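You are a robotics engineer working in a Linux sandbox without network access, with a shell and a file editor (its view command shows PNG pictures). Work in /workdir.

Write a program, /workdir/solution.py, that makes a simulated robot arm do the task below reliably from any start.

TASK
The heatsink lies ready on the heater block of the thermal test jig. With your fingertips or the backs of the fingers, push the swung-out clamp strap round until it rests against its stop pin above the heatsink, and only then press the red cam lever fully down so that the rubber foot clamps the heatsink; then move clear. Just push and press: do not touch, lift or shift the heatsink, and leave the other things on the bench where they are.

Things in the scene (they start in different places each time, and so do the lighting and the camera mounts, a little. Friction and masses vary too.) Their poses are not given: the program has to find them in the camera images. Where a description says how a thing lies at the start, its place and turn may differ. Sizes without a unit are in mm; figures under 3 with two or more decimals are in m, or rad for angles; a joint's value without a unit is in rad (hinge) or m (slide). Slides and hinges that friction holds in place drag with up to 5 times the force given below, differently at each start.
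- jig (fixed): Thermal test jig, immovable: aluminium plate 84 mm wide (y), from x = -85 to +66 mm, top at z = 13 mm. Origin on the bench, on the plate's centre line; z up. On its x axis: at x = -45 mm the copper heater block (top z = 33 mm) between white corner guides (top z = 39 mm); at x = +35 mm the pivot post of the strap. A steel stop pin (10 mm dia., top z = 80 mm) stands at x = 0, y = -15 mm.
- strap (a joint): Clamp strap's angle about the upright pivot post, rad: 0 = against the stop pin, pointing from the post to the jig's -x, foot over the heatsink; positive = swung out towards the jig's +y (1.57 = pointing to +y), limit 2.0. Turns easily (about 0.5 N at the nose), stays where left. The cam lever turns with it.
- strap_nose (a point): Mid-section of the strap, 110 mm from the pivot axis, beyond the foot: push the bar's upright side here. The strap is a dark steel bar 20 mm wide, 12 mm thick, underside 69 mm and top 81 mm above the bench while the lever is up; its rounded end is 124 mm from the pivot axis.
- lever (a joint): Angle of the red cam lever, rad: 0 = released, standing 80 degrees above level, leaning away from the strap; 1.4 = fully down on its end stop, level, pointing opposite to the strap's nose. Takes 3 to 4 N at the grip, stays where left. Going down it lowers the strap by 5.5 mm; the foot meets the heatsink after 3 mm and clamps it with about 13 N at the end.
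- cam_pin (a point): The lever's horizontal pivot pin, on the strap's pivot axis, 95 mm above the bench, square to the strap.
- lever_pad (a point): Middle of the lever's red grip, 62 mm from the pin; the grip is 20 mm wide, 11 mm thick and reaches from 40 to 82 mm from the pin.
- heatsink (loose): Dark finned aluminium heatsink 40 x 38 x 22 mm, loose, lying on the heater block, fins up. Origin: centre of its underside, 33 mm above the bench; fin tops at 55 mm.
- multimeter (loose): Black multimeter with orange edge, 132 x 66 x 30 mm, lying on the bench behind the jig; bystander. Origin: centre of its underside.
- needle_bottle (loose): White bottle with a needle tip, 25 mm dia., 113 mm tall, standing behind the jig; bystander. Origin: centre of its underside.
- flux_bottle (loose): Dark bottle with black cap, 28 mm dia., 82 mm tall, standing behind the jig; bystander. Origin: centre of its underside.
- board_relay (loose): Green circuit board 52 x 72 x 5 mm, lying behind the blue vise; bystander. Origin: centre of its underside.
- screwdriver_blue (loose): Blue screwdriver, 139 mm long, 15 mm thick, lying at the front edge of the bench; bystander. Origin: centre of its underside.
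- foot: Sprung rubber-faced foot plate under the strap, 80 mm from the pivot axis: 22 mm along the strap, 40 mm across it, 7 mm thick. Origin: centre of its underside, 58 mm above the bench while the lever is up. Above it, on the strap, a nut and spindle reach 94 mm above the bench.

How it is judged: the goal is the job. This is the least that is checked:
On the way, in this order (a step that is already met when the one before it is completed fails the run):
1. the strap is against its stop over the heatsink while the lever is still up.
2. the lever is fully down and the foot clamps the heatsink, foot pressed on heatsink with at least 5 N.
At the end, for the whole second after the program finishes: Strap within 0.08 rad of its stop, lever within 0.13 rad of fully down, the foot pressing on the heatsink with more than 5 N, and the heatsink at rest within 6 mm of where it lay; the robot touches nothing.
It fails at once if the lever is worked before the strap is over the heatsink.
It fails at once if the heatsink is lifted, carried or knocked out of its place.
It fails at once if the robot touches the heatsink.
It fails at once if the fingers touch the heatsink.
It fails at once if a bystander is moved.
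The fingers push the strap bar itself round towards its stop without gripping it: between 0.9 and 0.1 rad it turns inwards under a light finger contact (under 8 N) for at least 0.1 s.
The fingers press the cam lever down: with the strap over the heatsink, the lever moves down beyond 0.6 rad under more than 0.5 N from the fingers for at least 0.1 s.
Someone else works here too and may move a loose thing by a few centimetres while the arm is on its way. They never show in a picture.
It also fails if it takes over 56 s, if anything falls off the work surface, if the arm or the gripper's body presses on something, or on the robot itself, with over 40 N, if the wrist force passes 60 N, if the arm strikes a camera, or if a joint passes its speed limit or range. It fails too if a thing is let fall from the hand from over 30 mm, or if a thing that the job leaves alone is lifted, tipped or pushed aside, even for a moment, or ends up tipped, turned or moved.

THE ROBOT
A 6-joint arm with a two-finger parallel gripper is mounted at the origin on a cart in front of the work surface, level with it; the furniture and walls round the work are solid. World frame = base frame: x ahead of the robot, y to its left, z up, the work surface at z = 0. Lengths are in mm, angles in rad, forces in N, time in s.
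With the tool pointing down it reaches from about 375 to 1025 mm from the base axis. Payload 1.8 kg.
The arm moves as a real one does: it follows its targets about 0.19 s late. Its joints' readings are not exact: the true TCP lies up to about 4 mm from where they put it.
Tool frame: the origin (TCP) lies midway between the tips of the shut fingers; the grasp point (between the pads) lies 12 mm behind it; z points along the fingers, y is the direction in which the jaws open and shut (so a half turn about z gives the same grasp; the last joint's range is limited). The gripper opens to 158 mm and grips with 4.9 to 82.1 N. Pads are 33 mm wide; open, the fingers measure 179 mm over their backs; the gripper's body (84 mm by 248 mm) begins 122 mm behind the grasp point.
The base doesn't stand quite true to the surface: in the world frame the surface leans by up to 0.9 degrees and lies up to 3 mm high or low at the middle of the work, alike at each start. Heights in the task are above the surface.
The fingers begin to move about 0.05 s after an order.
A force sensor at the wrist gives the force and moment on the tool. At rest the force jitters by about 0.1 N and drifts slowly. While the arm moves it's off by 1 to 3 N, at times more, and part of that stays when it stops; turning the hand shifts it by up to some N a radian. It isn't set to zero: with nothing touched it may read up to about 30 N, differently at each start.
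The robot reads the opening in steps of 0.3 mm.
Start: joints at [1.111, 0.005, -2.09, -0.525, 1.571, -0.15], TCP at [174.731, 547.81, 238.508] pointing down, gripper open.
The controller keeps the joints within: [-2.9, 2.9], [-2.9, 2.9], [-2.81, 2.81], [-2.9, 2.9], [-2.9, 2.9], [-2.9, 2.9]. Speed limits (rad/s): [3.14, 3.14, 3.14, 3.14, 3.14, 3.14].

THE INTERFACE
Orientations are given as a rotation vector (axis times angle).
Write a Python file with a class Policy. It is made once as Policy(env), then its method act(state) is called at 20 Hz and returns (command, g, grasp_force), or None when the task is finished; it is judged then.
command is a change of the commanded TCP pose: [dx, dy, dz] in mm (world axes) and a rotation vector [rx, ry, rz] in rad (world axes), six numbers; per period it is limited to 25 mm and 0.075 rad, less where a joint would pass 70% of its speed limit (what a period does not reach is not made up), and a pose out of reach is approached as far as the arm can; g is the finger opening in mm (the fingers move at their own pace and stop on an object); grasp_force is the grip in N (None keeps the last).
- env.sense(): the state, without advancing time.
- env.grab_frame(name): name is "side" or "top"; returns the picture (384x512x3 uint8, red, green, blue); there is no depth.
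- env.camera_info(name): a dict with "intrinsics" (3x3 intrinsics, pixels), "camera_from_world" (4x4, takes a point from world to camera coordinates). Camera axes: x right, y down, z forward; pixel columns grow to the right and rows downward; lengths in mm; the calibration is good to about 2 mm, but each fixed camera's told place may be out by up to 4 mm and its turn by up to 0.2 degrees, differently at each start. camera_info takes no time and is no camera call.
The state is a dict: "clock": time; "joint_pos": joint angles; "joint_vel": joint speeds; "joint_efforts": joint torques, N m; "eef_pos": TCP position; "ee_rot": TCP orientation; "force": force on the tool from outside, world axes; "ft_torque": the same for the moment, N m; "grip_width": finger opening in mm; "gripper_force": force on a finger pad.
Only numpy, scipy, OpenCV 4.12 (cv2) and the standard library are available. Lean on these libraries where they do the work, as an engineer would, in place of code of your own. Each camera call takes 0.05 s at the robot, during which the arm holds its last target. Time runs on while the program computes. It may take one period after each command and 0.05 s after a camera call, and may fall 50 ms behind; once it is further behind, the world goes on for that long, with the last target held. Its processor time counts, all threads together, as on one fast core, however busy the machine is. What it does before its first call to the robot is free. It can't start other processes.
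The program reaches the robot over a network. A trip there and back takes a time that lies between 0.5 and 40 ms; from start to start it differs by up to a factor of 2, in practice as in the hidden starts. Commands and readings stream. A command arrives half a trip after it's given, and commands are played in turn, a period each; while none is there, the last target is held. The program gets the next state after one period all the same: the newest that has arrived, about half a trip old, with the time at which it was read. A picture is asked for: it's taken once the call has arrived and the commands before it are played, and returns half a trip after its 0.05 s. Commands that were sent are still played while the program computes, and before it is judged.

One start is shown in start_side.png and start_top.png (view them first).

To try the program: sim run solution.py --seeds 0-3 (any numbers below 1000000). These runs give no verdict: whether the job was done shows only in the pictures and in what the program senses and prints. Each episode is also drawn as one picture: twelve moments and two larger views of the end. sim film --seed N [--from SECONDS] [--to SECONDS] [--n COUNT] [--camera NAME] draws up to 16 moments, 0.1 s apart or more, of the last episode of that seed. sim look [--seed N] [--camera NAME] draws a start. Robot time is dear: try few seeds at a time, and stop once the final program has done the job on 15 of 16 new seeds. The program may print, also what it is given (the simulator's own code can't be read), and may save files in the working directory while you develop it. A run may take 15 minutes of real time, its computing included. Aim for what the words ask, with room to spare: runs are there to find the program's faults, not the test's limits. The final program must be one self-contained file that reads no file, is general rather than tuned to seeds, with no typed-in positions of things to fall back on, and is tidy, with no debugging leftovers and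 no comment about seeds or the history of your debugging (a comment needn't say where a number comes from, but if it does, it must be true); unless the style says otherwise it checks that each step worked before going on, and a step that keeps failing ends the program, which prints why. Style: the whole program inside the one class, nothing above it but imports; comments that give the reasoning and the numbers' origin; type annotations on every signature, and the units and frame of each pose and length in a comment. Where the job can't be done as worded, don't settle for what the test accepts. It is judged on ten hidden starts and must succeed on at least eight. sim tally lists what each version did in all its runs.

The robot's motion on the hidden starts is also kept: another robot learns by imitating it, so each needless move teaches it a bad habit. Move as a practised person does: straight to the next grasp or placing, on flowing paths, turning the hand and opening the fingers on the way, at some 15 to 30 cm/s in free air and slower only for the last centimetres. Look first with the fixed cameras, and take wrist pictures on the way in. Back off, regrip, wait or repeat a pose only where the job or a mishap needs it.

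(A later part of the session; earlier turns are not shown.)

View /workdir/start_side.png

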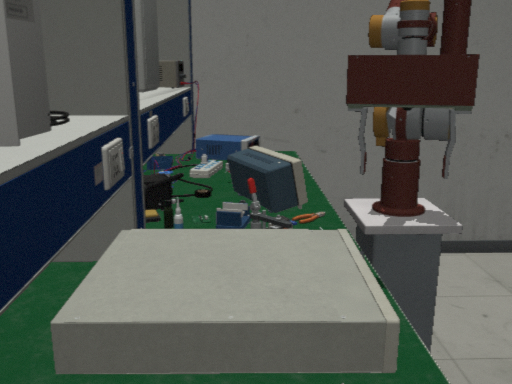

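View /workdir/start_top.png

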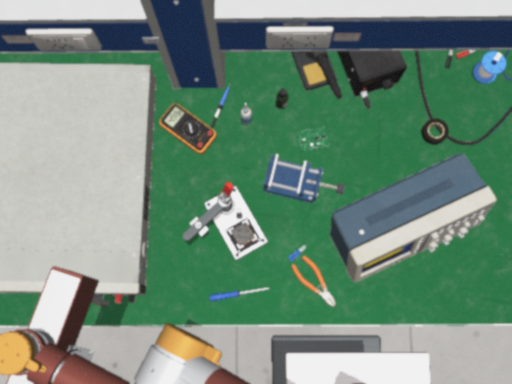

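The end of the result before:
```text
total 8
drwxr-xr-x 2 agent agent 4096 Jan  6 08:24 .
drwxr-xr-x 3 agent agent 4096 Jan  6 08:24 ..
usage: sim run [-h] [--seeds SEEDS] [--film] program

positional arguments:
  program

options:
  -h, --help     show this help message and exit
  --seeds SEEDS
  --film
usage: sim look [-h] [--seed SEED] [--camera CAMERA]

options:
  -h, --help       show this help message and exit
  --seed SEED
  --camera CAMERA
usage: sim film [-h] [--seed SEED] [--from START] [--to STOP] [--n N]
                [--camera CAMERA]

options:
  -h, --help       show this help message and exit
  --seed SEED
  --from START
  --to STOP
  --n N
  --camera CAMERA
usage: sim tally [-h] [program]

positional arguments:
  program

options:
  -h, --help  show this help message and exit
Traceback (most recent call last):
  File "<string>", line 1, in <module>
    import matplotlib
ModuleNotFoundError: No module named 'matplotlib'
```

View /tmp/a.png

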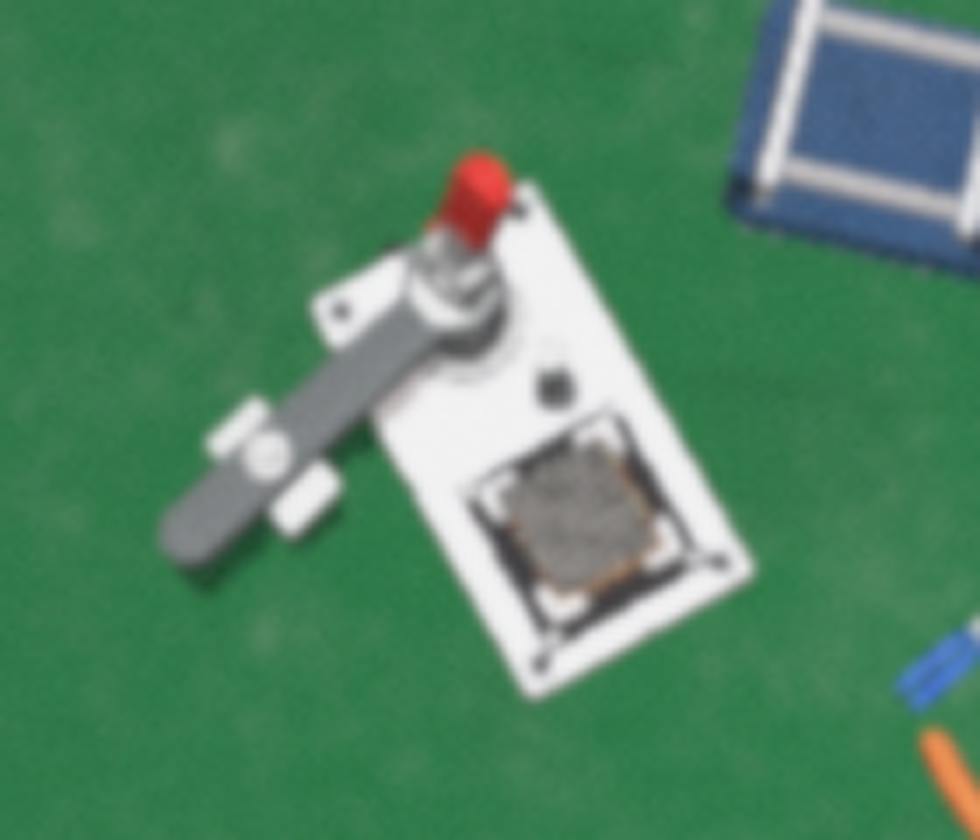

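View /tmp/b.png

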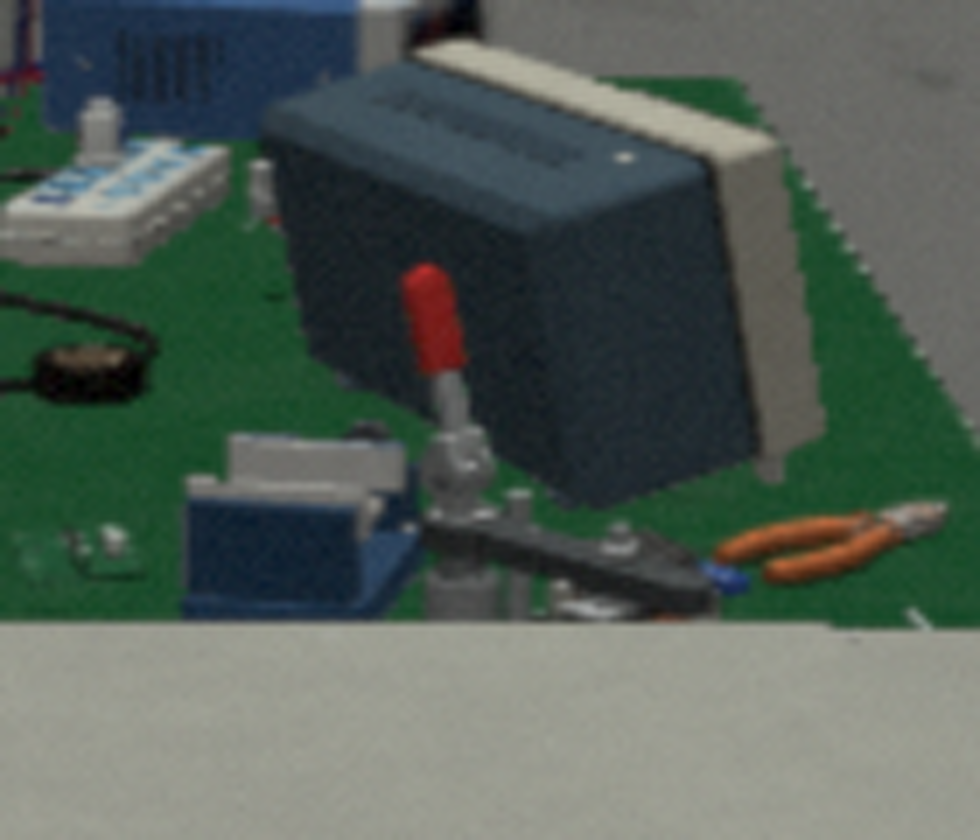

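```bash
cd /workdir; mkdir -p data; cat > grab.py <<'E'
import numpy as np, pickle, os, time
class Policy:
    def __init__(s, env):
        s.env=env
    def act(s, st):
        d={'st':st}
        for c in ('top','side'):
            d[c]=s.env.grab_frame(c); d[c+'_i']=s.env.camera_info(c)
        n=len(os.listdir('/workdir/data'))
        pickle.dump(d,open('/workdir/data/%03d_%d.pkl'%(n,np.random.default_rng().integers(1e6)),'wb'))
        print(n, st, d['top_i'], d['side_i'])
        return None
E
time sim run grab.py --seeds 0-7; ls data pics
```

```text
seed 0: ran (1.47 s)
  peaks (forces smoothed over 0.04 s; joint_speed as a share of its limit): {'wrist_N': 0.11, 'joint_speed': 0.0}
  printed:
    2 {'clock': 0.0, 'joint_pos': array([ 1.11146342,  0.0055181 , -2.09050317, -0.51834375,  1.57082132,
           -0.15050319]), 'joint_vel': array([-0.00220729, -0.00043218, -0.00060346, -0.00083968, -0.00543435,
           -0.00033501]), 'joint_efforts': array([ 1.35486849e-01, -3.83928064e+01,  3.09709163e+01, -5.50356929e+00,
           -3.39811723e-03,  2.61240018e-03]), 'eef_pos': array([173.7951983 , 545.88597589, 237.05898092]), 'ee_rot': array([ 2.53411015,  1.85147606, -0.00959357]), 'force': array([ 2.84158454,  5.36678024, -8.98331273]), 'ft_torque': array([ 0.13556828, -0.16944491, -0.05725146]), 'gripper_force': 0.0, 'grip_width': 157.76000000000002} {'intrinsics': array([[617.18385519,   0.        , 251.57294377],
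           [  0.        , 617.18385519, 197.64272019],
           [  0.        ,   0.        ,   1.        ]]), 'camera_from_world': array([[-3.16213178e-03, -9.99986184e-01, -4.19904307e-03,
             2.50299721e+02],
           [-9.78255338e-01,  3.96416706e-03, -2.07366293e-01,
             5.08894134e+02],
           [ 2.07380074e-01,  3.45201676e-03, -9.78254358e-01,
             1.31989539e+03],
           [ 0.00000000e+00,  0.00000000e+00,  0.00000000e+00,
             1.00000000e+00]])} {'intrinsics': array([[498.68340143,   0.        , 258.25495725],
           [  0.        , 498.68340143, 190.50896412],
           [  0.        ,   0.        ,   1.        ]]), 'camera_from_world': array([[-9.99063324e-01,  3.87143311e-02, -1.93306951e-02,
             4.73516367e+02],
           [ 2.81642889e-02,  2.42614705e-01, -9.69713812e-01,
             4.32067349e+01],
           [-3.28519108e-02, -9.69349940e-01, -2.43477815e-01,
             1.66660880e+03],
           [ 0.00000000e+00,  0.00000000e+00,  0.00000000e+00,
             1.00000000e+00]])}
seed 1: ran (1.44 s)
  peaks (forces smoothed over 0.04 s; joint_speed as a share of its limit): {'wrist_N': 0.11, 'joint_speed': 0.0}
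  printed:
    1 {'clock': 0.0, 'joint_pos': array([ 1.11146469,  0.00551927, -2.09050494, -0.51834502,  1.57082168,
           -0.15049982]), 'joint_vel': array([-0.00327713,  0.00032197, -0.00037528, -0.00026019, -0.00245734,
            0.00101487]), 'joint_efforts': array([ 1.36827262e-01, -3.84009119e+01,  3.09739755e+01, -5.50265134e+00,
            3.43232752e-03,  5.89604467e-03]), 'eef_pos': array([173.79413555, 545.88569881, 237.05757155]), 'ee_rot': array([ 2.5341117 ,  1.85147313, -0.00959614]), 'force': array([ 0.7730267 , -5.18386028, -2.3182913 ]), 'ft_torque': array([-0.04808047,  0.02505542, -0.05616183]), 'gripper_force': 0.0, 'grip_width': 157.76000000000002} {'intrinsics': array([[617.18385519,   0.        , 251.57294377],
           [  0.        , 617.18385519, 197.64272019],
           [  0.        ,   0.        ,   1.        ]]), 'camera_from_world': array([[-1.90996068e-02, -9.99817273e-01, -7.90341224e-04,
             2.37691329e+02],
           [-9.82894470e-01,  1.89211419e-02, -1.83195117e-01,
             4.74408114e+02],
           [ 1.83176597e-01, -2.72213269e-03, -9.83076256e-01,
             1.33024160e+03],
           [ 0.00000000e+00,  0.00000000e+00,  0.00000000e+00,
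             1.00000000e+00]])} {'intrinsics': array([[498.68340143,   0.        , 258.25495725],
           [  0.        , 498.68340143, 190.50896412],
           [  0.        ,   0.        ,   1.        ]]), 'camera_from_world': array([[-9.98518842e-01,  5.27234826e-02, -1.34296730e-02,
             4.65736936e+02],
           [ 2.68597606e-02,  2.63037317e-01, -9.64411698e-01,
             2.95165747e+01],
           [-4.73146382e-02, -9.63343970e-01, -2.64063857e-01,
             1.68590723e+03],
           [ 0.00000000e+00,  0.00000000e+00,  0.00000000e+00,
             1.00000000e+00]])}
seed 2: ran (1.43 s)
  peaks (forces smoothed over 0.04 s; joint_speed as a share of its limit): {'wrist_N': 0.11, 'joint_speed': 0.0}
  printed:
    3 {'clock': 0.0, 'joint_pos': array([ 1.1114664 ,  0.00551931, -2.09050412, -0.51834387,  1.5708203 ,
           -0.1504988 ]), 'joint_vel': array([-0.00347005, -0.00064393,  0.00192962,  0.00036238, -0.00320697,
           -0.00147257]), 'joint_efforts': array([ 1.35509054e-01, -3.84063604e+01,  3.09706747e+01, -5.50369252e+00,
           -2.83724609e-03, -4.31259723e-03]), 'eef_pos': array([173.7936107 , 545.88587136, 237.05778106]), 'ee_rot': array([ 2.53410992,  1.85147318, -0.00959565]), 'force': array([-0.21330499, -1.9198336 , -7.7272136 ]), 'ft_torque': array([ 0.06331499,  0.10789421, -0.02704929]), 'gripper_force': 0.0, 'grip_width': 157.76000000000002} {'intrinsics': array([[617.18385519,   0.        , 251.57294377],
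           [  0.        , 617.18385519, 197.64272019],
           [  0.        ,   0.        ,   1.        ]]), 'camera_from_world': array([[-2.85484719e-02, -9.99501075e-01, -1.35124290e-02,
             2.50715561e+02],
           [-9.79076766e-01,  3.06846753e-02, -2.01164454e-01,
             4.86130602e+02],
           [ 2.01478713e-01,  7.48676748e-03, -9.79464280e-01,
             1.34784894e+03],
           [ 0.00000000e+00,  0.00000000e+00,  0.00000000e+00,
             1.00000000e+00]])} {'intrinsics': array([[498.68340143,   0.        , 258.25495725],
           [  0.        , 498.68340143, 190.50896412],
           [  0.        ,   0.        ,   1.        ]]), 'camera_from_world': array([[-9.98719459e-01,  4.26652234e-02, -2.71867858e-02,
             4.93127744e+02],
           [ 3.71877221e-02,  2.54771763e-01, -9.66285890e-01,
             3.42789194e+01],
           [-3.43003780e-02, -9.66059536e-01, -2.56032140e-01,
             1.67205577e+03],
           [ 0.00000000e+00,  0.00000000e+00,  0.00000000e+00,
             1.00000000e+00]])}
seed 3: ran (1.44 s)
  peaks (forces smoothed over 0.04 s; joint_speed as a share of its limit): {'wrist_N': 0.11, 'joint_speed': 0.0}
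  printed:
    0 {'clock': 0.0, 'joint_pos': array([ 1.11146517,  0.00551908, -2.09050539, -0.51834402,  1.57082339,
           -0.15050049]), 'joint_vel': array([-0.00372483,  0.00082223,  0.00111512,  0.00067034, -0.00445   ,
           -0.00110927]), 'joint_efforts': array([ 1.30335607e-01, -3.84155146e+01,  3.09692822e+01, -5.49675783e+00,
            7.95896696e-05, -7.46496544e-04]), 'eef_pos': array([173.79317141, 545.88553883, 237.05722317]), 'ee_rot': array([ 2.53411139,  1.85147512, -0.00959915]), 'force': array([2.55368788, 0.03944561, 0.33558412]), 'ft_torque': array([-0.00527798, -0.03282982, -0.01168714]), 'gripper_force': 0.0, 'grip_width': 157.76000000000002} {'intrinsics': array([[617.18385519,   0.        , 251.57294377],
           [  0.        , 617.18385519, 197.64272019],
           [  0.        ,   0.        ,   1.        ]]), 'camera_from_world': array([[-1.23262971e-02, -9.99856125e-01, -1.16529437e-02,
             2.44332590e+02],
           [-9.81681982e-01,  1.43164856e-02, -1.89988220e-01,
             4.88845819e+02],
           [ 1.90127715e-01,  9.09763360e-03, -9.81717212e-01,
             1.34564070e+03],
           [ 0.00000000e+00,  0.00000000e+00,  0.00000000e+00,
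             1.00000000e+00]])} {'intrinsics': array([[498.68340143,   0.        , 258.25495725],
           [  0.        , 498.68340143, 190.50896412],
           [  0.        ,   0.        ,   1.        ]]), 'camera_from_world': array([[-9.99545213e-01,  2.12622391e-02,  2.13842215e-02,
             4.82248743e+02],
           [-1.50495143e-02,  2.62788068e-01, -9.64736204e-01,
             4.63819428e+01],
           [-2.61319701e-02, -9.64619276e-01, -2.62348569e-01,
             1.66350096e+03],
           [ 0.00000000e+00,  0.00000000e+00,  0.00000000e+00,
             1.00000000e+00]])}
seed 4: ran (1.44 s)
  peaks (forces smoothed over 0.04 s; joint_speed as a share of its limit): {'wrist_N': 0.11, 'joint_speed': 0.0}
  printed:
    6 {'clock': 0.0, 'joint_pos': array([ 1.11146499,  0.00551932, -2.09050448, -0.518343  ,  1.57082195,
           -0.15050058]), 'joint_vel': array([-3.15000056e-03,  4.15602113e-04,  5.05772440e-04, -8.86361726e-04,
           -4.85842858e-03,  3.29955335e-05]), 'joint_efforts': array([ 1.34431078e-01, -3.84111564e+01,  3.09692545e+01, -5.50124129e+00,
           -8.36515893e-03, -3.24256324e-03]), 'eef_pos': array([173.7937284 , 545.88544106, 237.05739983]), 'ee_rot': array([ 2.53411031,  1.85147416, -0.00959858]), 'force': array([-6.41193311, -0.58150489, -1.91351858]), 'ft_torque': array([ 0.0050762 ,  0.19877426, -0.06072331]), 'gripper_force': 0.0, 'grip_width': 157.76000000000002} {'intrinsics': array([[617.18385519,   0.        , 251.57294377],
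           [  0.        , 617.18385519, 197.64272019],
           [  0.        ,   0.        ,   1.        ]]), 'camera_from_world': array([[-7.22828638e-02, -9.97319817e-01, -1.13300250e-02,
             2.62509013e+02],
           [-9.75245690e-01,  7.30540143e-02, -2.08707821e-01,
             4.97010803e+02],
           [ 2.08976150e-01, -4.03644095e-03, -9.77912407e-01,
             1.31463133e+03],
           [ 0.00000000e+00,  0.00000000e+00,  0.00000000e+00,
             1.00000000e+00]])} {'intrinsics': array([[498.68340143,   0.        , 258.25495725],
           [  0.        , 498.68340143, 190.50896412],
           [  0.        ,   0.        ,   1.        ]]), 'camera_from_world': array([[-9.99598451e-01,  1.88615257e-02,  2.11466309e-02,
             4.92696778e+02],
           [-1.57311252e-02,  2.51324895e-01, -9.67774937e-01,
             7.27307501e+01],
           [-2.35683867e-02, -9.67718988e-01, -2.50927263e-01,
             1.67540145e+03],
           [ 0.00000000e+00,  0.00000000e+00,  0.00000000e+00,
             1.00000000e+00]])}
seed 5: ran (1.47 s)
  peaks (forces smoothed over 0.04 s; joint_speed as a share of its limit): {'wrist_N': 0.11, 'joint_speed': 0.0}
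  printed:
    4 {'clock': 0.0, 'joint_pos': array([ 1.11146526,  0.00551797, -2.09050481, -0.51834596,  1.57082219,
           -0.15050218]), 'joint_vel': array([-0.00256053,  0.001682  ,  0.00019158, -0.00157661, -0.00366758,
           -0.00035933]), 'joint_efforts': array([ 1.35042486e-01, -3.84224852e+01,  3.09630633e+01, -5.49839233e+00,
           -1.00241577e-02,  3.01764887e-03]), 'eef_pos': array([173.79387879, 545.88626192, 237.05856229]), 'ee_rot': array([ 2.53411025,  1.85147775, -0.00959324]), 'force': array([ 1.18868129, -6.29806607, -1.24571582]), 'ft_torque': array([-0.38390131, -0.12571823,  0.25819573]), 'gripper_force': 0.0, 'grip_width': 157.76000000000002} {'intrinsics': array([[617.18385519,   0.        , 251.57294377],
           [  0.        , 617.18385519, 197.64272019],
           [  0.        ,   0.        ,   1.        ]]), 'camera_from_world': array([[-3.57316612e-02, -9.99320842e-01, -9.00574961e-03,
             2.51078355e+02],
           [-9.76217146e-01,  3.68308947e-02, -2.13643557e-01,
             4.92985652e+02],
           [ 2.13830149e-01,  1.15772799e-03, -9.76870169e-01,
             1.34512260e+03],
           [ 0.00000000e+00,  0.00000000e+00,  0.00000000e+00,
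             1.00000000e+00]])} {'intrinsics': array([[498.68340143,   0.        , 258.25495725],
           [  0.        , 498.68340143, 190.50896412],
           [  0.        ,   0.        ,   1.        ]]), 'camera_from_world': array([[-9.97720279e-01,  6.25734142e-02, -2.52747293e-02,
             4.67645911e+02],
           [ 4.05507418e-02,  2.56510420e-01, -9.65690448e-01,
             2.04215090e+01],
           [-5.39433170e-02, -9.64513853e-01, -2.58463046e-01,
             1.67584237e+03],
           [ 0.00000000e+00,  0.00000000e+00,  0.00000000e+00,
             1.00000000e+00]])}
seed 6: ran (1.46 s)
  peaks (forces smoothed over 0.04 s; joint_speed as a share of its limit): {'wrist_N': 0.11, 'joint_speed': 0.0}
  printed:
    5 {'clock': 0.0, 'joint_pos': array([ 1.1114633 ,  0.00551776, -2.09050486, -0.51834456,  1.57081988,
           -0.15049902]), 'joint_vel': array([-0.00381726,  0.00138309,  0.00105979, -0.00100851, -0.00464001,
            0.00014841]), 'joint_efforts': array([ 1.32508997e-01, -3.84118088e+01,  3.09702657e+01, -5.49544874e+00,
            3.07837758e-03,  2.90390071e-03]), 'eef_pos': array([173.79538759, 545.88521648, 237.05837896]), 'ee_rot': array([ 2.53411286,  1.85146974, -0.00959326]), 'force': array([-2.76233085,  7.17191392,  0.79053129]), 'ft_torque': array([0.18849948, 0.05736518, 0.06458676]), 'gripper_force': 0.0, 'grip_width': 157.76000000000002} {'intrinsics': array([[617.18385519,   0.        , 251.57294377],
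           [  0.        , 617.18385519, 197.64272019],
           [  0.        ,   0.        ,   1.        ]]), 'camera_from_world': array([[ 2.27607254e-02, -9.99718439e-01, -6.70763230e-03,
             2.16636713e+02],
           [-9.79987610e-01, -2.09833649e-02, -1.97949446e-01,
             4.92778172e+02],
           [ 1.97752963e-01,  1.10788695e-02, -9.80189280e-01,
             1.34872221e+03],
           [ 0.00000000e+00,  0.00000000e+00,  0.00000000e+00,
             1.00000000e+00]])} {'intrinsics': array([[498.68340143,   0.        , 258.25495725],
           [  0.        , 498.68340143, 190.50896412],
           [  0.        ,   0.        ,   1.        ]]), 'camera_from_world': array([[-9.99277569e-01,  3.77469847e-02, -4.41655972e-03,
             4.72273663e+02],
           [ 1.44386207e-02,  2.69574138e-01, -9.62871388e-01,
             2.81678380e+01],
           [-3.51549012e-02, -9.62239549e-01, -2.69924403e-01,
             1.66806143e+03],
           [ 0.00000000e+00,  0.00000000e+00,  0.00000000e+00,
             1.00000000e+00]])}
seed 7: ran (1.46 s)
  peaks (forces smoothed over 0.04 s; joint_speed as a share of its limit): {'wrist_N': 0.11, 'joint_speed': 0.0}
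  printed:
    7 {'clock': 0.0, 'joint_pos': array([ 1.11146377,  0.00551936, -2.09050513, -0.51834644,  1.57082196,
           -0.15050176]), 'joint_vel': array([-3.59783357e-03,  1.07698102e-04,  1.02755623e-03, -5.64752125e-05,
           -2.86157023e-03, -1.22927207e-03]), 'joint_efforts': array([ 1.34270576e-01, -3.84048397e+01,  3.09652557e+01, -5.48955390e+00,
           -7.57351764e-03, -8.45618541e-03]), 'eef_pos': array([173.79470967, 545.88587427, 237.05769212]), 'ee_rot': array([ 2.53411139,  1.85147489, -0.00959477]), 'force': array([ 1.51321142, -5.03130384,  0.54585373]), 'ft_torque': array([-0.09947743, -0.03541028, -0.00196025]), 'gripper_force': 0.0, 'grip_width': 157.76000000000002} {'intrinsics': array([[617.18385519,   0.        , 251.57294377],
           [  0.        , 617.18385519, 197.64272019],
           [  0.        ,   0.        ,   1.        ]]), 'camera_from_world': array([[-1.64853014e-02, -9.99680196e-01,  1.91765404e-02,
             2.19316760e+02],
           [-9.81760118e-01,  1.25506606e-02, -1.89709122e-01,
             4.85689568e+02],
           [ 1.89407774e-01, -2.19541747e-02, -9.81653049e-01,
             1.32751339e+03],
           [ 0.00000000e+00,  0.00000000e+00,  0.00000000e+00,
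             1.00000000e+00]])} {'intrinsics': array([[498.68340143,   0.        , 258.25495725],
           [  0.        , 498.68340143, 190.50896412],
           [  0.        ,   0.        ,   1.        ]]), 'camera_from_world': array([[-9.99433956e-01,  2.94223000e-02,  1.63124716e-02,
             4.75200503e+02],
           [-8.77973531e-03,  2.39968312e-01, -9.70741019e-01,
             6.53194208e+01],
           [-3.24759098e-02, -9.70334755e-01, -2.39574159e-01,
             1.64507795e+03],
           [ 0.00000000e+00,  0.00000000e+00,  0.00000000e+00,
             1.00000000e+00]])}
8 run
data:
000_789369.pkl
001_917468.pkl
002_59181.pkl
003_213572.pkl
004_368834.pkl
005_516602.pkl
006_380150.pkl
007_413916.pkl

pics:

real	0m9.422s
user	0m0.017s
sys	0m0.014s
```

```bash
cd /workdir; ls -R run | head -30; cat > mont.py <<'E'
import pickle,glob,cv2,numpy as np
D=[pickle.load(open(f,'rb')) for f in sorted(glob.glob('data/*.pkl'))]
def grid(L,n): 
    L=L+[L[0]*0]*(-len(L)%n)
    return np.vstack([np.hstack(L[i:i+n]) for i in range(0,len(L),n)])[...,::-1]
cv2.imwrite('/tmp/a.png',grid([cv2.resize(d['top'][90:320,120:380],None,fx=2,fy=2,interpolation=cv2.INTER_CUBIC) for d in D],4))
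cv2.imwrite('/tmp/b.png',grid([cv2.resize(d['side'][140:260,170:340],None,fx=3,fy=3,interpolation=cv2.INTER_CUBIC) for d in D],4))
E
python mont.py
```

View /tmp/a.png

View /tmp/b.png

```text
ls: cannot access 'run': No such file or directory
```

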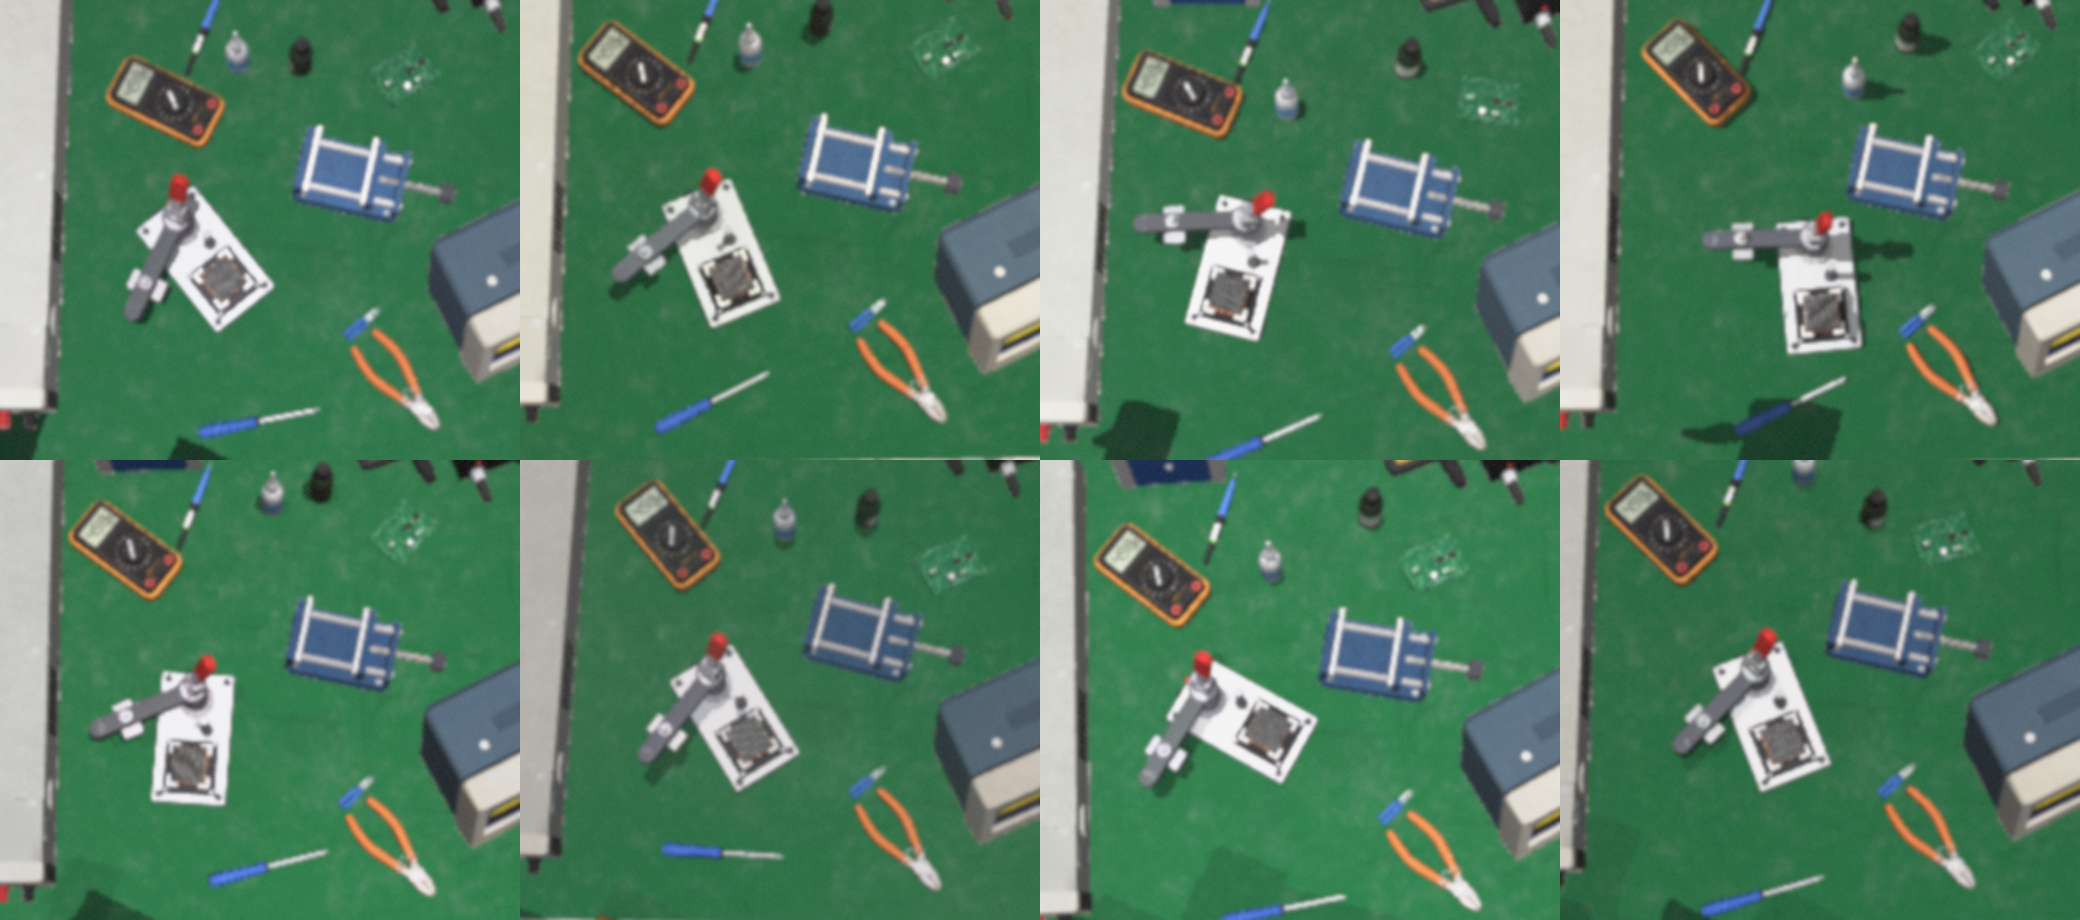

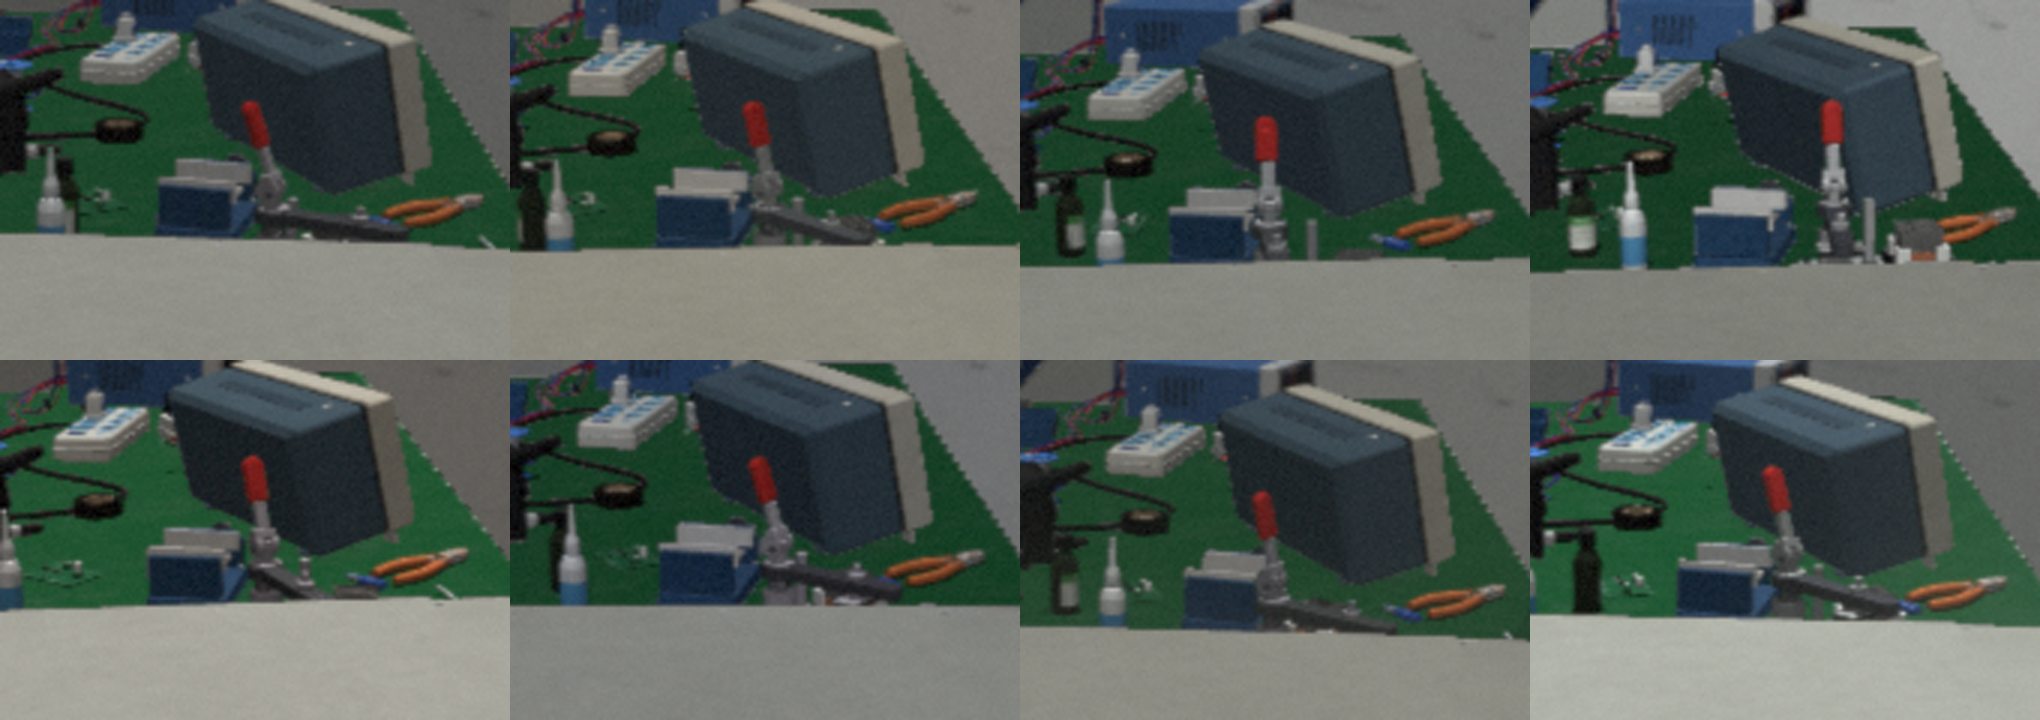

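```bash
cd /workdir; cat > geo.py <<'E'
import pickle,glob,cv2,numpy as np
D=[pickle.load(open(f,'rb')) for f in sorted(glob.glob('data/*.pkl'))]
d=D[0]
cv2.imwrite('/tmp/a.png',cv2.resize(d['side'][80:200,320:490,::-1],None,fx=7,fy=7,interpolation=cv2.INTER_CUBIC))
cv2.imwrite('/tmp/b.png',np.vstack([cv2.resize(d[c][...,::-1],None,fx=2,fy=2,interpolation=cv2.INTER_CUBIC) for c in('top','side')]))
for c in('top','side'): print(np.linalg.inv(d[c+'_i']['camera_from_world'])[:3,3])
E
python geo.py
```

View /tmp/a.png

View /tmp/b.png

```text
[ 227.0592579   225.05673691 1416.76077396]
[ 526.19800498 1582.20277896  470.850921  ]
```

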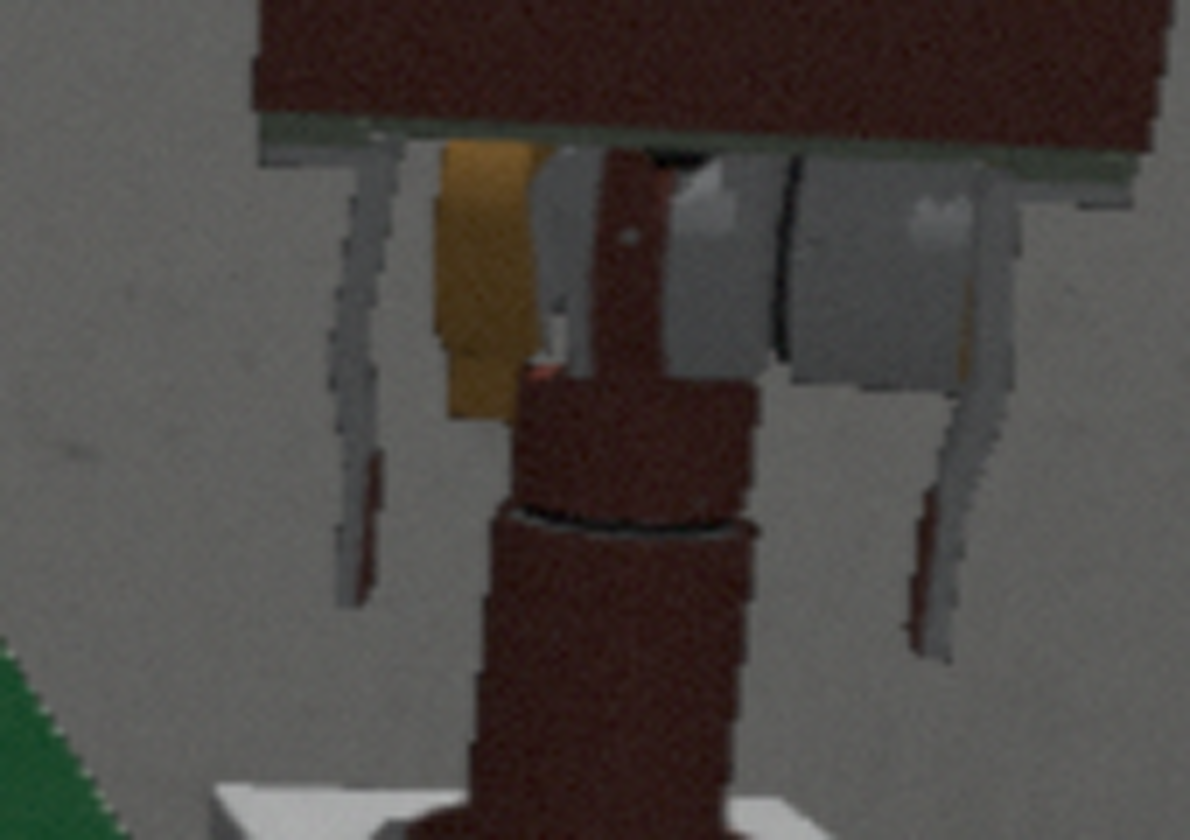

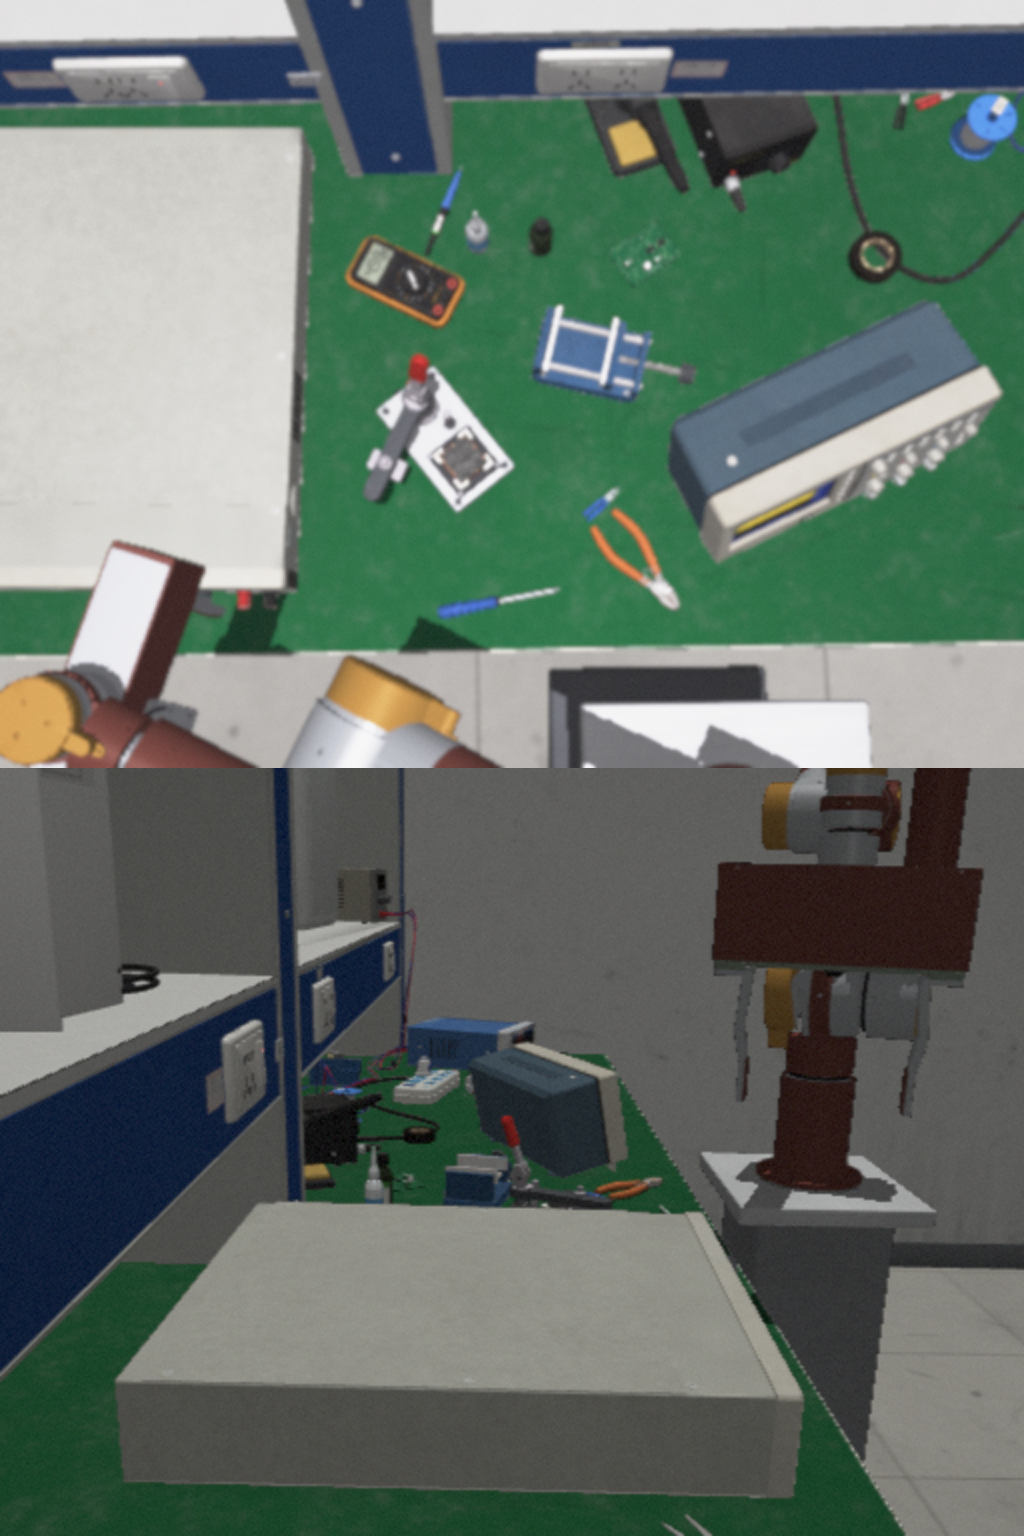

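```bash
cd /workdir; cat >> geo.py <<'E'
P={c:d[c+'_i']['intrinsics']@d[c+'_i']['camera_from_world'][:3] for c in('top','side')}
def tri(a,b):
    X=cv2.triangulatePoints(P['top'],P['side'],np.array(a,float)/2,(np.array(b,float)-[0,768])/2);return (X[:3]/X[3]).ravel().round()
print('box',tri((300,128),(258,1204)),tri((285,588),(702,1213)))
print('scope',tri((732,461),(575,1080)))
print('lever',tri((420,362),(508,1120)))
print('post',tri((352,174),(298,1205)))
E
python geo.py
cat > solution.py <<'E'
from typing import Any, Callable, Generator, Optional

import cv2
import numpy as np
from scipy.ndimage import map_coordinates
from scipy.optimize import least_squares
from scipy.spatial.transform import Rotation


class Policy:
    """Swing the clamp strap onto its stop, then press the cam lever down.

    Both are done with the shut fingertips, pointing down, at one and the same hand yaw.
    Units: mm, rad, N, s. Frames: "world" is the robot's base frame; "post" has the jig's
    axes and its origin on the bench under the strap's pivot axis.
    """

    # Jig, from the task's description (mm, post frame; the post is at the jig's x = +35).
    PLATE_X = (-120.0, 31.0)
    PLATE_HALF_WIDTH = 42.0
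    PLATE_TOP = 13.0
    HEATER_X = -80.0
    STRAP_HALF_WIDTH = 10.0
    STRAP_TOP = 81.0

    def __init__(self, env: Any) -> None:
        self.env = env
        self.post = np.zeros(3)  # mm, world: origin of the post frame
        self.yaw = 0.0  # rad, world: direction of the jig's +x

    # ------------------------------------------------------------------ geometry

    def _to_world(self, points: np.ndarray) -> np.ndarray:
        """Points (..., 3) in mm, from the post frame to the world frame."""
        return self.post + points @ self._turn(self.yaw).T

    @staticmethod
    def _turn(yaw: float) -> np.ndarray:
        """Matrix of a turn by yaw (rad) about the vertical."""
        return Rotation.from_rotvec([0.0, 0.0, yaw]).as_matrix()

    @staticmethod
    def _project(camera: dict, points: np.ndarray) -> np.ndarray:
        """Pixels (..., 2: column, row) of points (..., 3) given in mm, world."""
        matrix = camera["intrinsics"] @ camera["camera_from_world"][:3]
        pixels = points @ matrix[:, :3].T + matrix[:, 3]
        return pixels[..., :2] / pixels[..., 2:]

    def _sample(self, channel: np.ndarray, camera: dict, points: np.ndarray) -> np.ndarray:
        """Values of a one-channel picture where points (..., 3; mm, world) appear."""
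        pixels = self._project(camera, points)
        return map_coordinates(channel, [pixels[..., 1], pixels[..., 0]], order=1, mode="nearest")

    # ------------------------------------------------------------------ seeing

    def _match_plate(self, picture: np.ndarray, camera: dict) -> float:
        """Set a rough jig pose by template matching on a plan view; return the correlation."""
        cell, half = 4.0, 26  # mm per plan cell; cells from the template's middle to its rim
        xs, ys = np.arange(150.0, 1050.0, cell), np.arange(-350.0, 750.0, cell)  # mm, world
        plan_points = np.stack(np.meshgrid(xs, ys, [self.PLATE_TOP], indexing="ij"), -1)[:, :, 0]
        # The weakest colour is high on bare aluminium and low on the green mat.
        plan = self._sample(picture.min(axis=2).astype(np.float32), camera, plan_points)
        middle = float(np.mean(self.PLATE_X))
        u, v = np.mgrid[-half:half + 1, -half:half + 1] * cell
        best = -1.0
        for yaw in np.radians(np.arange(-180.0, 180.0, 8.0)):
            x = u * np.cos(yaw) + v * np.sin(yaw) + middle
            y = v * np.cos(yaw) - u * np.sin(yaw)
            outside = np.maximum(np.abs(x - middle) - (self.PLATE_X[1] - middle),
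                                 np.abs(y) - self.PLATE_HALF_WIDTH)
            # White plate with the dark heater on it, and a rim of mat; the rest is ignored.
            known = outside < 14.0
            white = (outside < 0.0) & (np.maximum(np.abs(x - self.HEATER_X), np.abs(y)) > 28.0)
            template = np.where(known, white - white[known].mean(), 0.0).astype(np.float32)
            scores = cv2.matchTemplate(plan, template, cv2.TM_CCORR)
            _, _, _, (col, row) = cv2.minMaxLoc(scores)
            patch = plan[row:row + 2 * half + 1, col:col + 2 * half + 1]
            score = np.corrcoef(patch[known], template[known])[0, 1]
            if score > best:
                best, self.yaw = float(score), float(yaw)
                centre = np.array([xs[row + half], ys[col + half], 0.0])
                self.post = centre - self._turn(yaw) @ [middle, 0.0, 0.0]
        return best

    def _fit_plate(self, picture: np.ndarray, camera: dict, reach: float) -> float:
        """Refine the jig pose on plate edges within reach (mm); return the share that agree."""
        x0, x1 = self.PLATE_X
        w, z = self.PLATE_HALF_WIDTH, self.PLATE_TOP
        long, short = np.arange(x0 + 6, x1 - 5, 3.0), np.arange(-w + 6, w - 5, 3.0)
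        # Rows: a point on the rim (mm, post frame) and the rim's outward normal there.
        rim = np.array([[x, s * w, z, 0, s, 0] for x in long for s in (-1, 1)]
                       + [[x, y, z, s, 0, 0] for y in short for x, s in ((x0, -1), (x1, 1))])
        points, normals = rim[:, :3], rim[:, 3:]
        offsets = np.arange(-reach, reach + 0.1, 0.25)
        rays = points[:, None] + offsets[:, None] * normals[:, None]
        channel = cv2.GaussianBlur(picture.min(axis=2).astype(np.float32), (0, 0), 0.7)
        profiles = self._sample(channel, camera, self._to_world(rays))
        drop = profiles[:, :-12] - profiles[:, 12:]  # loss of whiteness over 3 mm outwards
        found = offsets[6:-6][drop.argmax(axis=1)]
        strength = drop.max(axis=1)
        clear = strength > 0.7 * np.percentile(strength, 75)  # not hidden by strap or lever
        # Unknowns: shift in x and y (mm), turn (rad), and the bright plate's blooming (mm).
        lever_arm = points[:, 0] * normals[:, 1] - points[:, 1] * normals[:, 0]
        design = np.column_stack([normals[:, :2], lever_arm, np.ones(len(rim))])[clear]
        fit = least_squares(lambda p: design @ p - found[clear], np.zeros(4),
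                            loss="cauchy", f_scale=0.8, x_scale=[1, 1, 0.01, 1])
        self.post = self._to_world(np.array([fit.x[0], fit.x[1], 0.0]))
        self.yaw += float(fit.x[2])
        return float(np.sum(np.abs(fit.fun) < 1.5) / len(rim))

    def _find_strap(self, picture: np.ndarray, camera: dict) -> tuple[float, float]:
        """The swung-out strap's angle (rad), and how clearly it stands out (0 to 1)."""
        rgb = picture.astype(np.float32)
        # Greenness as a share of brightness, so that shadows on the mat still count as mat.
        green = (rgb[..., 1] - np.maximum(rgb[..., 0], rgb[..., 2])) / (rgb[..., 1] + 5.0)
        angles = np.arange(0.5, 2.1, 0.005)
        along = np.column_stack([-np.cos(angles), np.sin(angles), 0 * angles])[:, None, None]
        across = np.column_stack([np.sin(angles), np.cos(angles), 0 * angles])[:, None, None]
        radii = np.arange(98.0, 117.0, 2.0)[:, None, None]  # mm: between foot and rounded end

        def greenness(sides: np.ndarray) -> np.ndarray:
            points = radii * along + sides[:, None] * across + [0.0, 0.0, self.STRAP_TOP - 3.0]
            return self._sample(green, camera, self._to_world(points)).mean(axis=(1, 2))

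        bar = greenness(np.arange(-9.0, 9.1, 1.5))
        flanks = greenness(np.array([-18.0, -16.0, -14.0, -12.0, 12.0, 14.0, 16.0, 18.0]))
        best = int(np.argmax(flanks - bar))
        return float(angles[best]), float((flanks - bar)[best] / max(flanks.max(), 0.1))
E
cat > tv.py <<'E'
import pickle,glob,cv2,numpy as np,time,sys
from solution import Policy
cv2.setNumThreads(1)
D=[pickle.load(open(f,'rb')) for f in sorted(glob.glob('data/*.pkl'))]
L=[]
for d in D:
    p=Policy(None);im,c=d['top'],d['top_i'];t=time.time()
    s=p._match_plate(im,c);t1=time.time()-t;a=p._fit_plate(im,c,10);b=p._fit_plate(im,c,5);th,q=p._find_strap(im,c)
    print(p.post.round(1),round(np.degrees(p.yaw),1),np.round([s,a,b,th,q,t1,time.time()-t],3))
    cc=p._project(c,p._to_world(np.array([-40,20,40.]))).astype(int)-50
    v=cv2.resize(im[cc[1]:cc[1]+100,cc[0]:cc[0]+100,::-1],None,fx=5,fy=5,interpolation=cv2.INTER_CUBIC)
    def poly(P,col): cv2.polylines(v,[(((p._project(c,p._to_world(np.array(P,float)))-cc+.5)*5-.5)*16).astype(np.int32)],True,col,1,cv2.LINE_AA,4)
    poly([[-120,-42,13],[31,-42,13],[31,42,13],[-120,42,13]],(0,0,255))
    R=p._turn(-th)
    poly(np.array([[0,-10,81],[-124,-10,81],[-124,10,81],[0,10,81]])@R.T,(0,255,255))
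    poly(np.array([[7,-10,134],[14,-10,176],[14,10,176],[7,10,134]])@R.T,(255,255,0))
    poly([[-100,-19,55],[-60,-19,55],[-60,19,55],[-100,19,55]],(255,0,255))
    L.append(v)
L=L[-8:]
cv2.imwrite('/tmp/a.png',np.vstack([np.hstack(L[:4]),np.hstack(L[4:8])]))
E
python tv.py
```

View /tmp/a.png

```text
[ 227.0592579   225.05673691 1416.76077396]
[ 526.19800498 1582.20277896  470.850921  ]
box [797. 465.  95.] [277. 472.  94.]
scope [396.   3. 159.]
lever [505. 322. 167.]
post [755. 409.  73.]
[485.7 334.3   0. ] 38.1 [0.721 0.833 0.833 1.095 0.983 0.041 0.069]
[485.7 317.3   0. ] 21.6 [0.746 0.826 0.826 1.255 0.875 0.039 0.066]
[502.7 312.4   0. ] -14.3 [0.73  0.812 0.806 1.27  0.902 0.037 0.065]
[465.3 248.6   0. ] 4.1 [0.725 0.722 0.715 1.64  0.954 0.037 0.062]
[485.7 312.8   0. ] -5.9 [0.782 0.847 0.861 1.085 0.927 0.039 0.068]
[483.2 308.8   0. ] 33.2 [0.731 0.806 0.826 1.21  1.027 0.041 0.068]
[504.4 336.    0. ] 56.4 [0.717 0.847 0.826 1.585 0.869 0.036 0.062]
[491.8 287.9   0. ] 21.0 [0.761 0.826 0.826 1.125 0.996 0.038 0.065]
```

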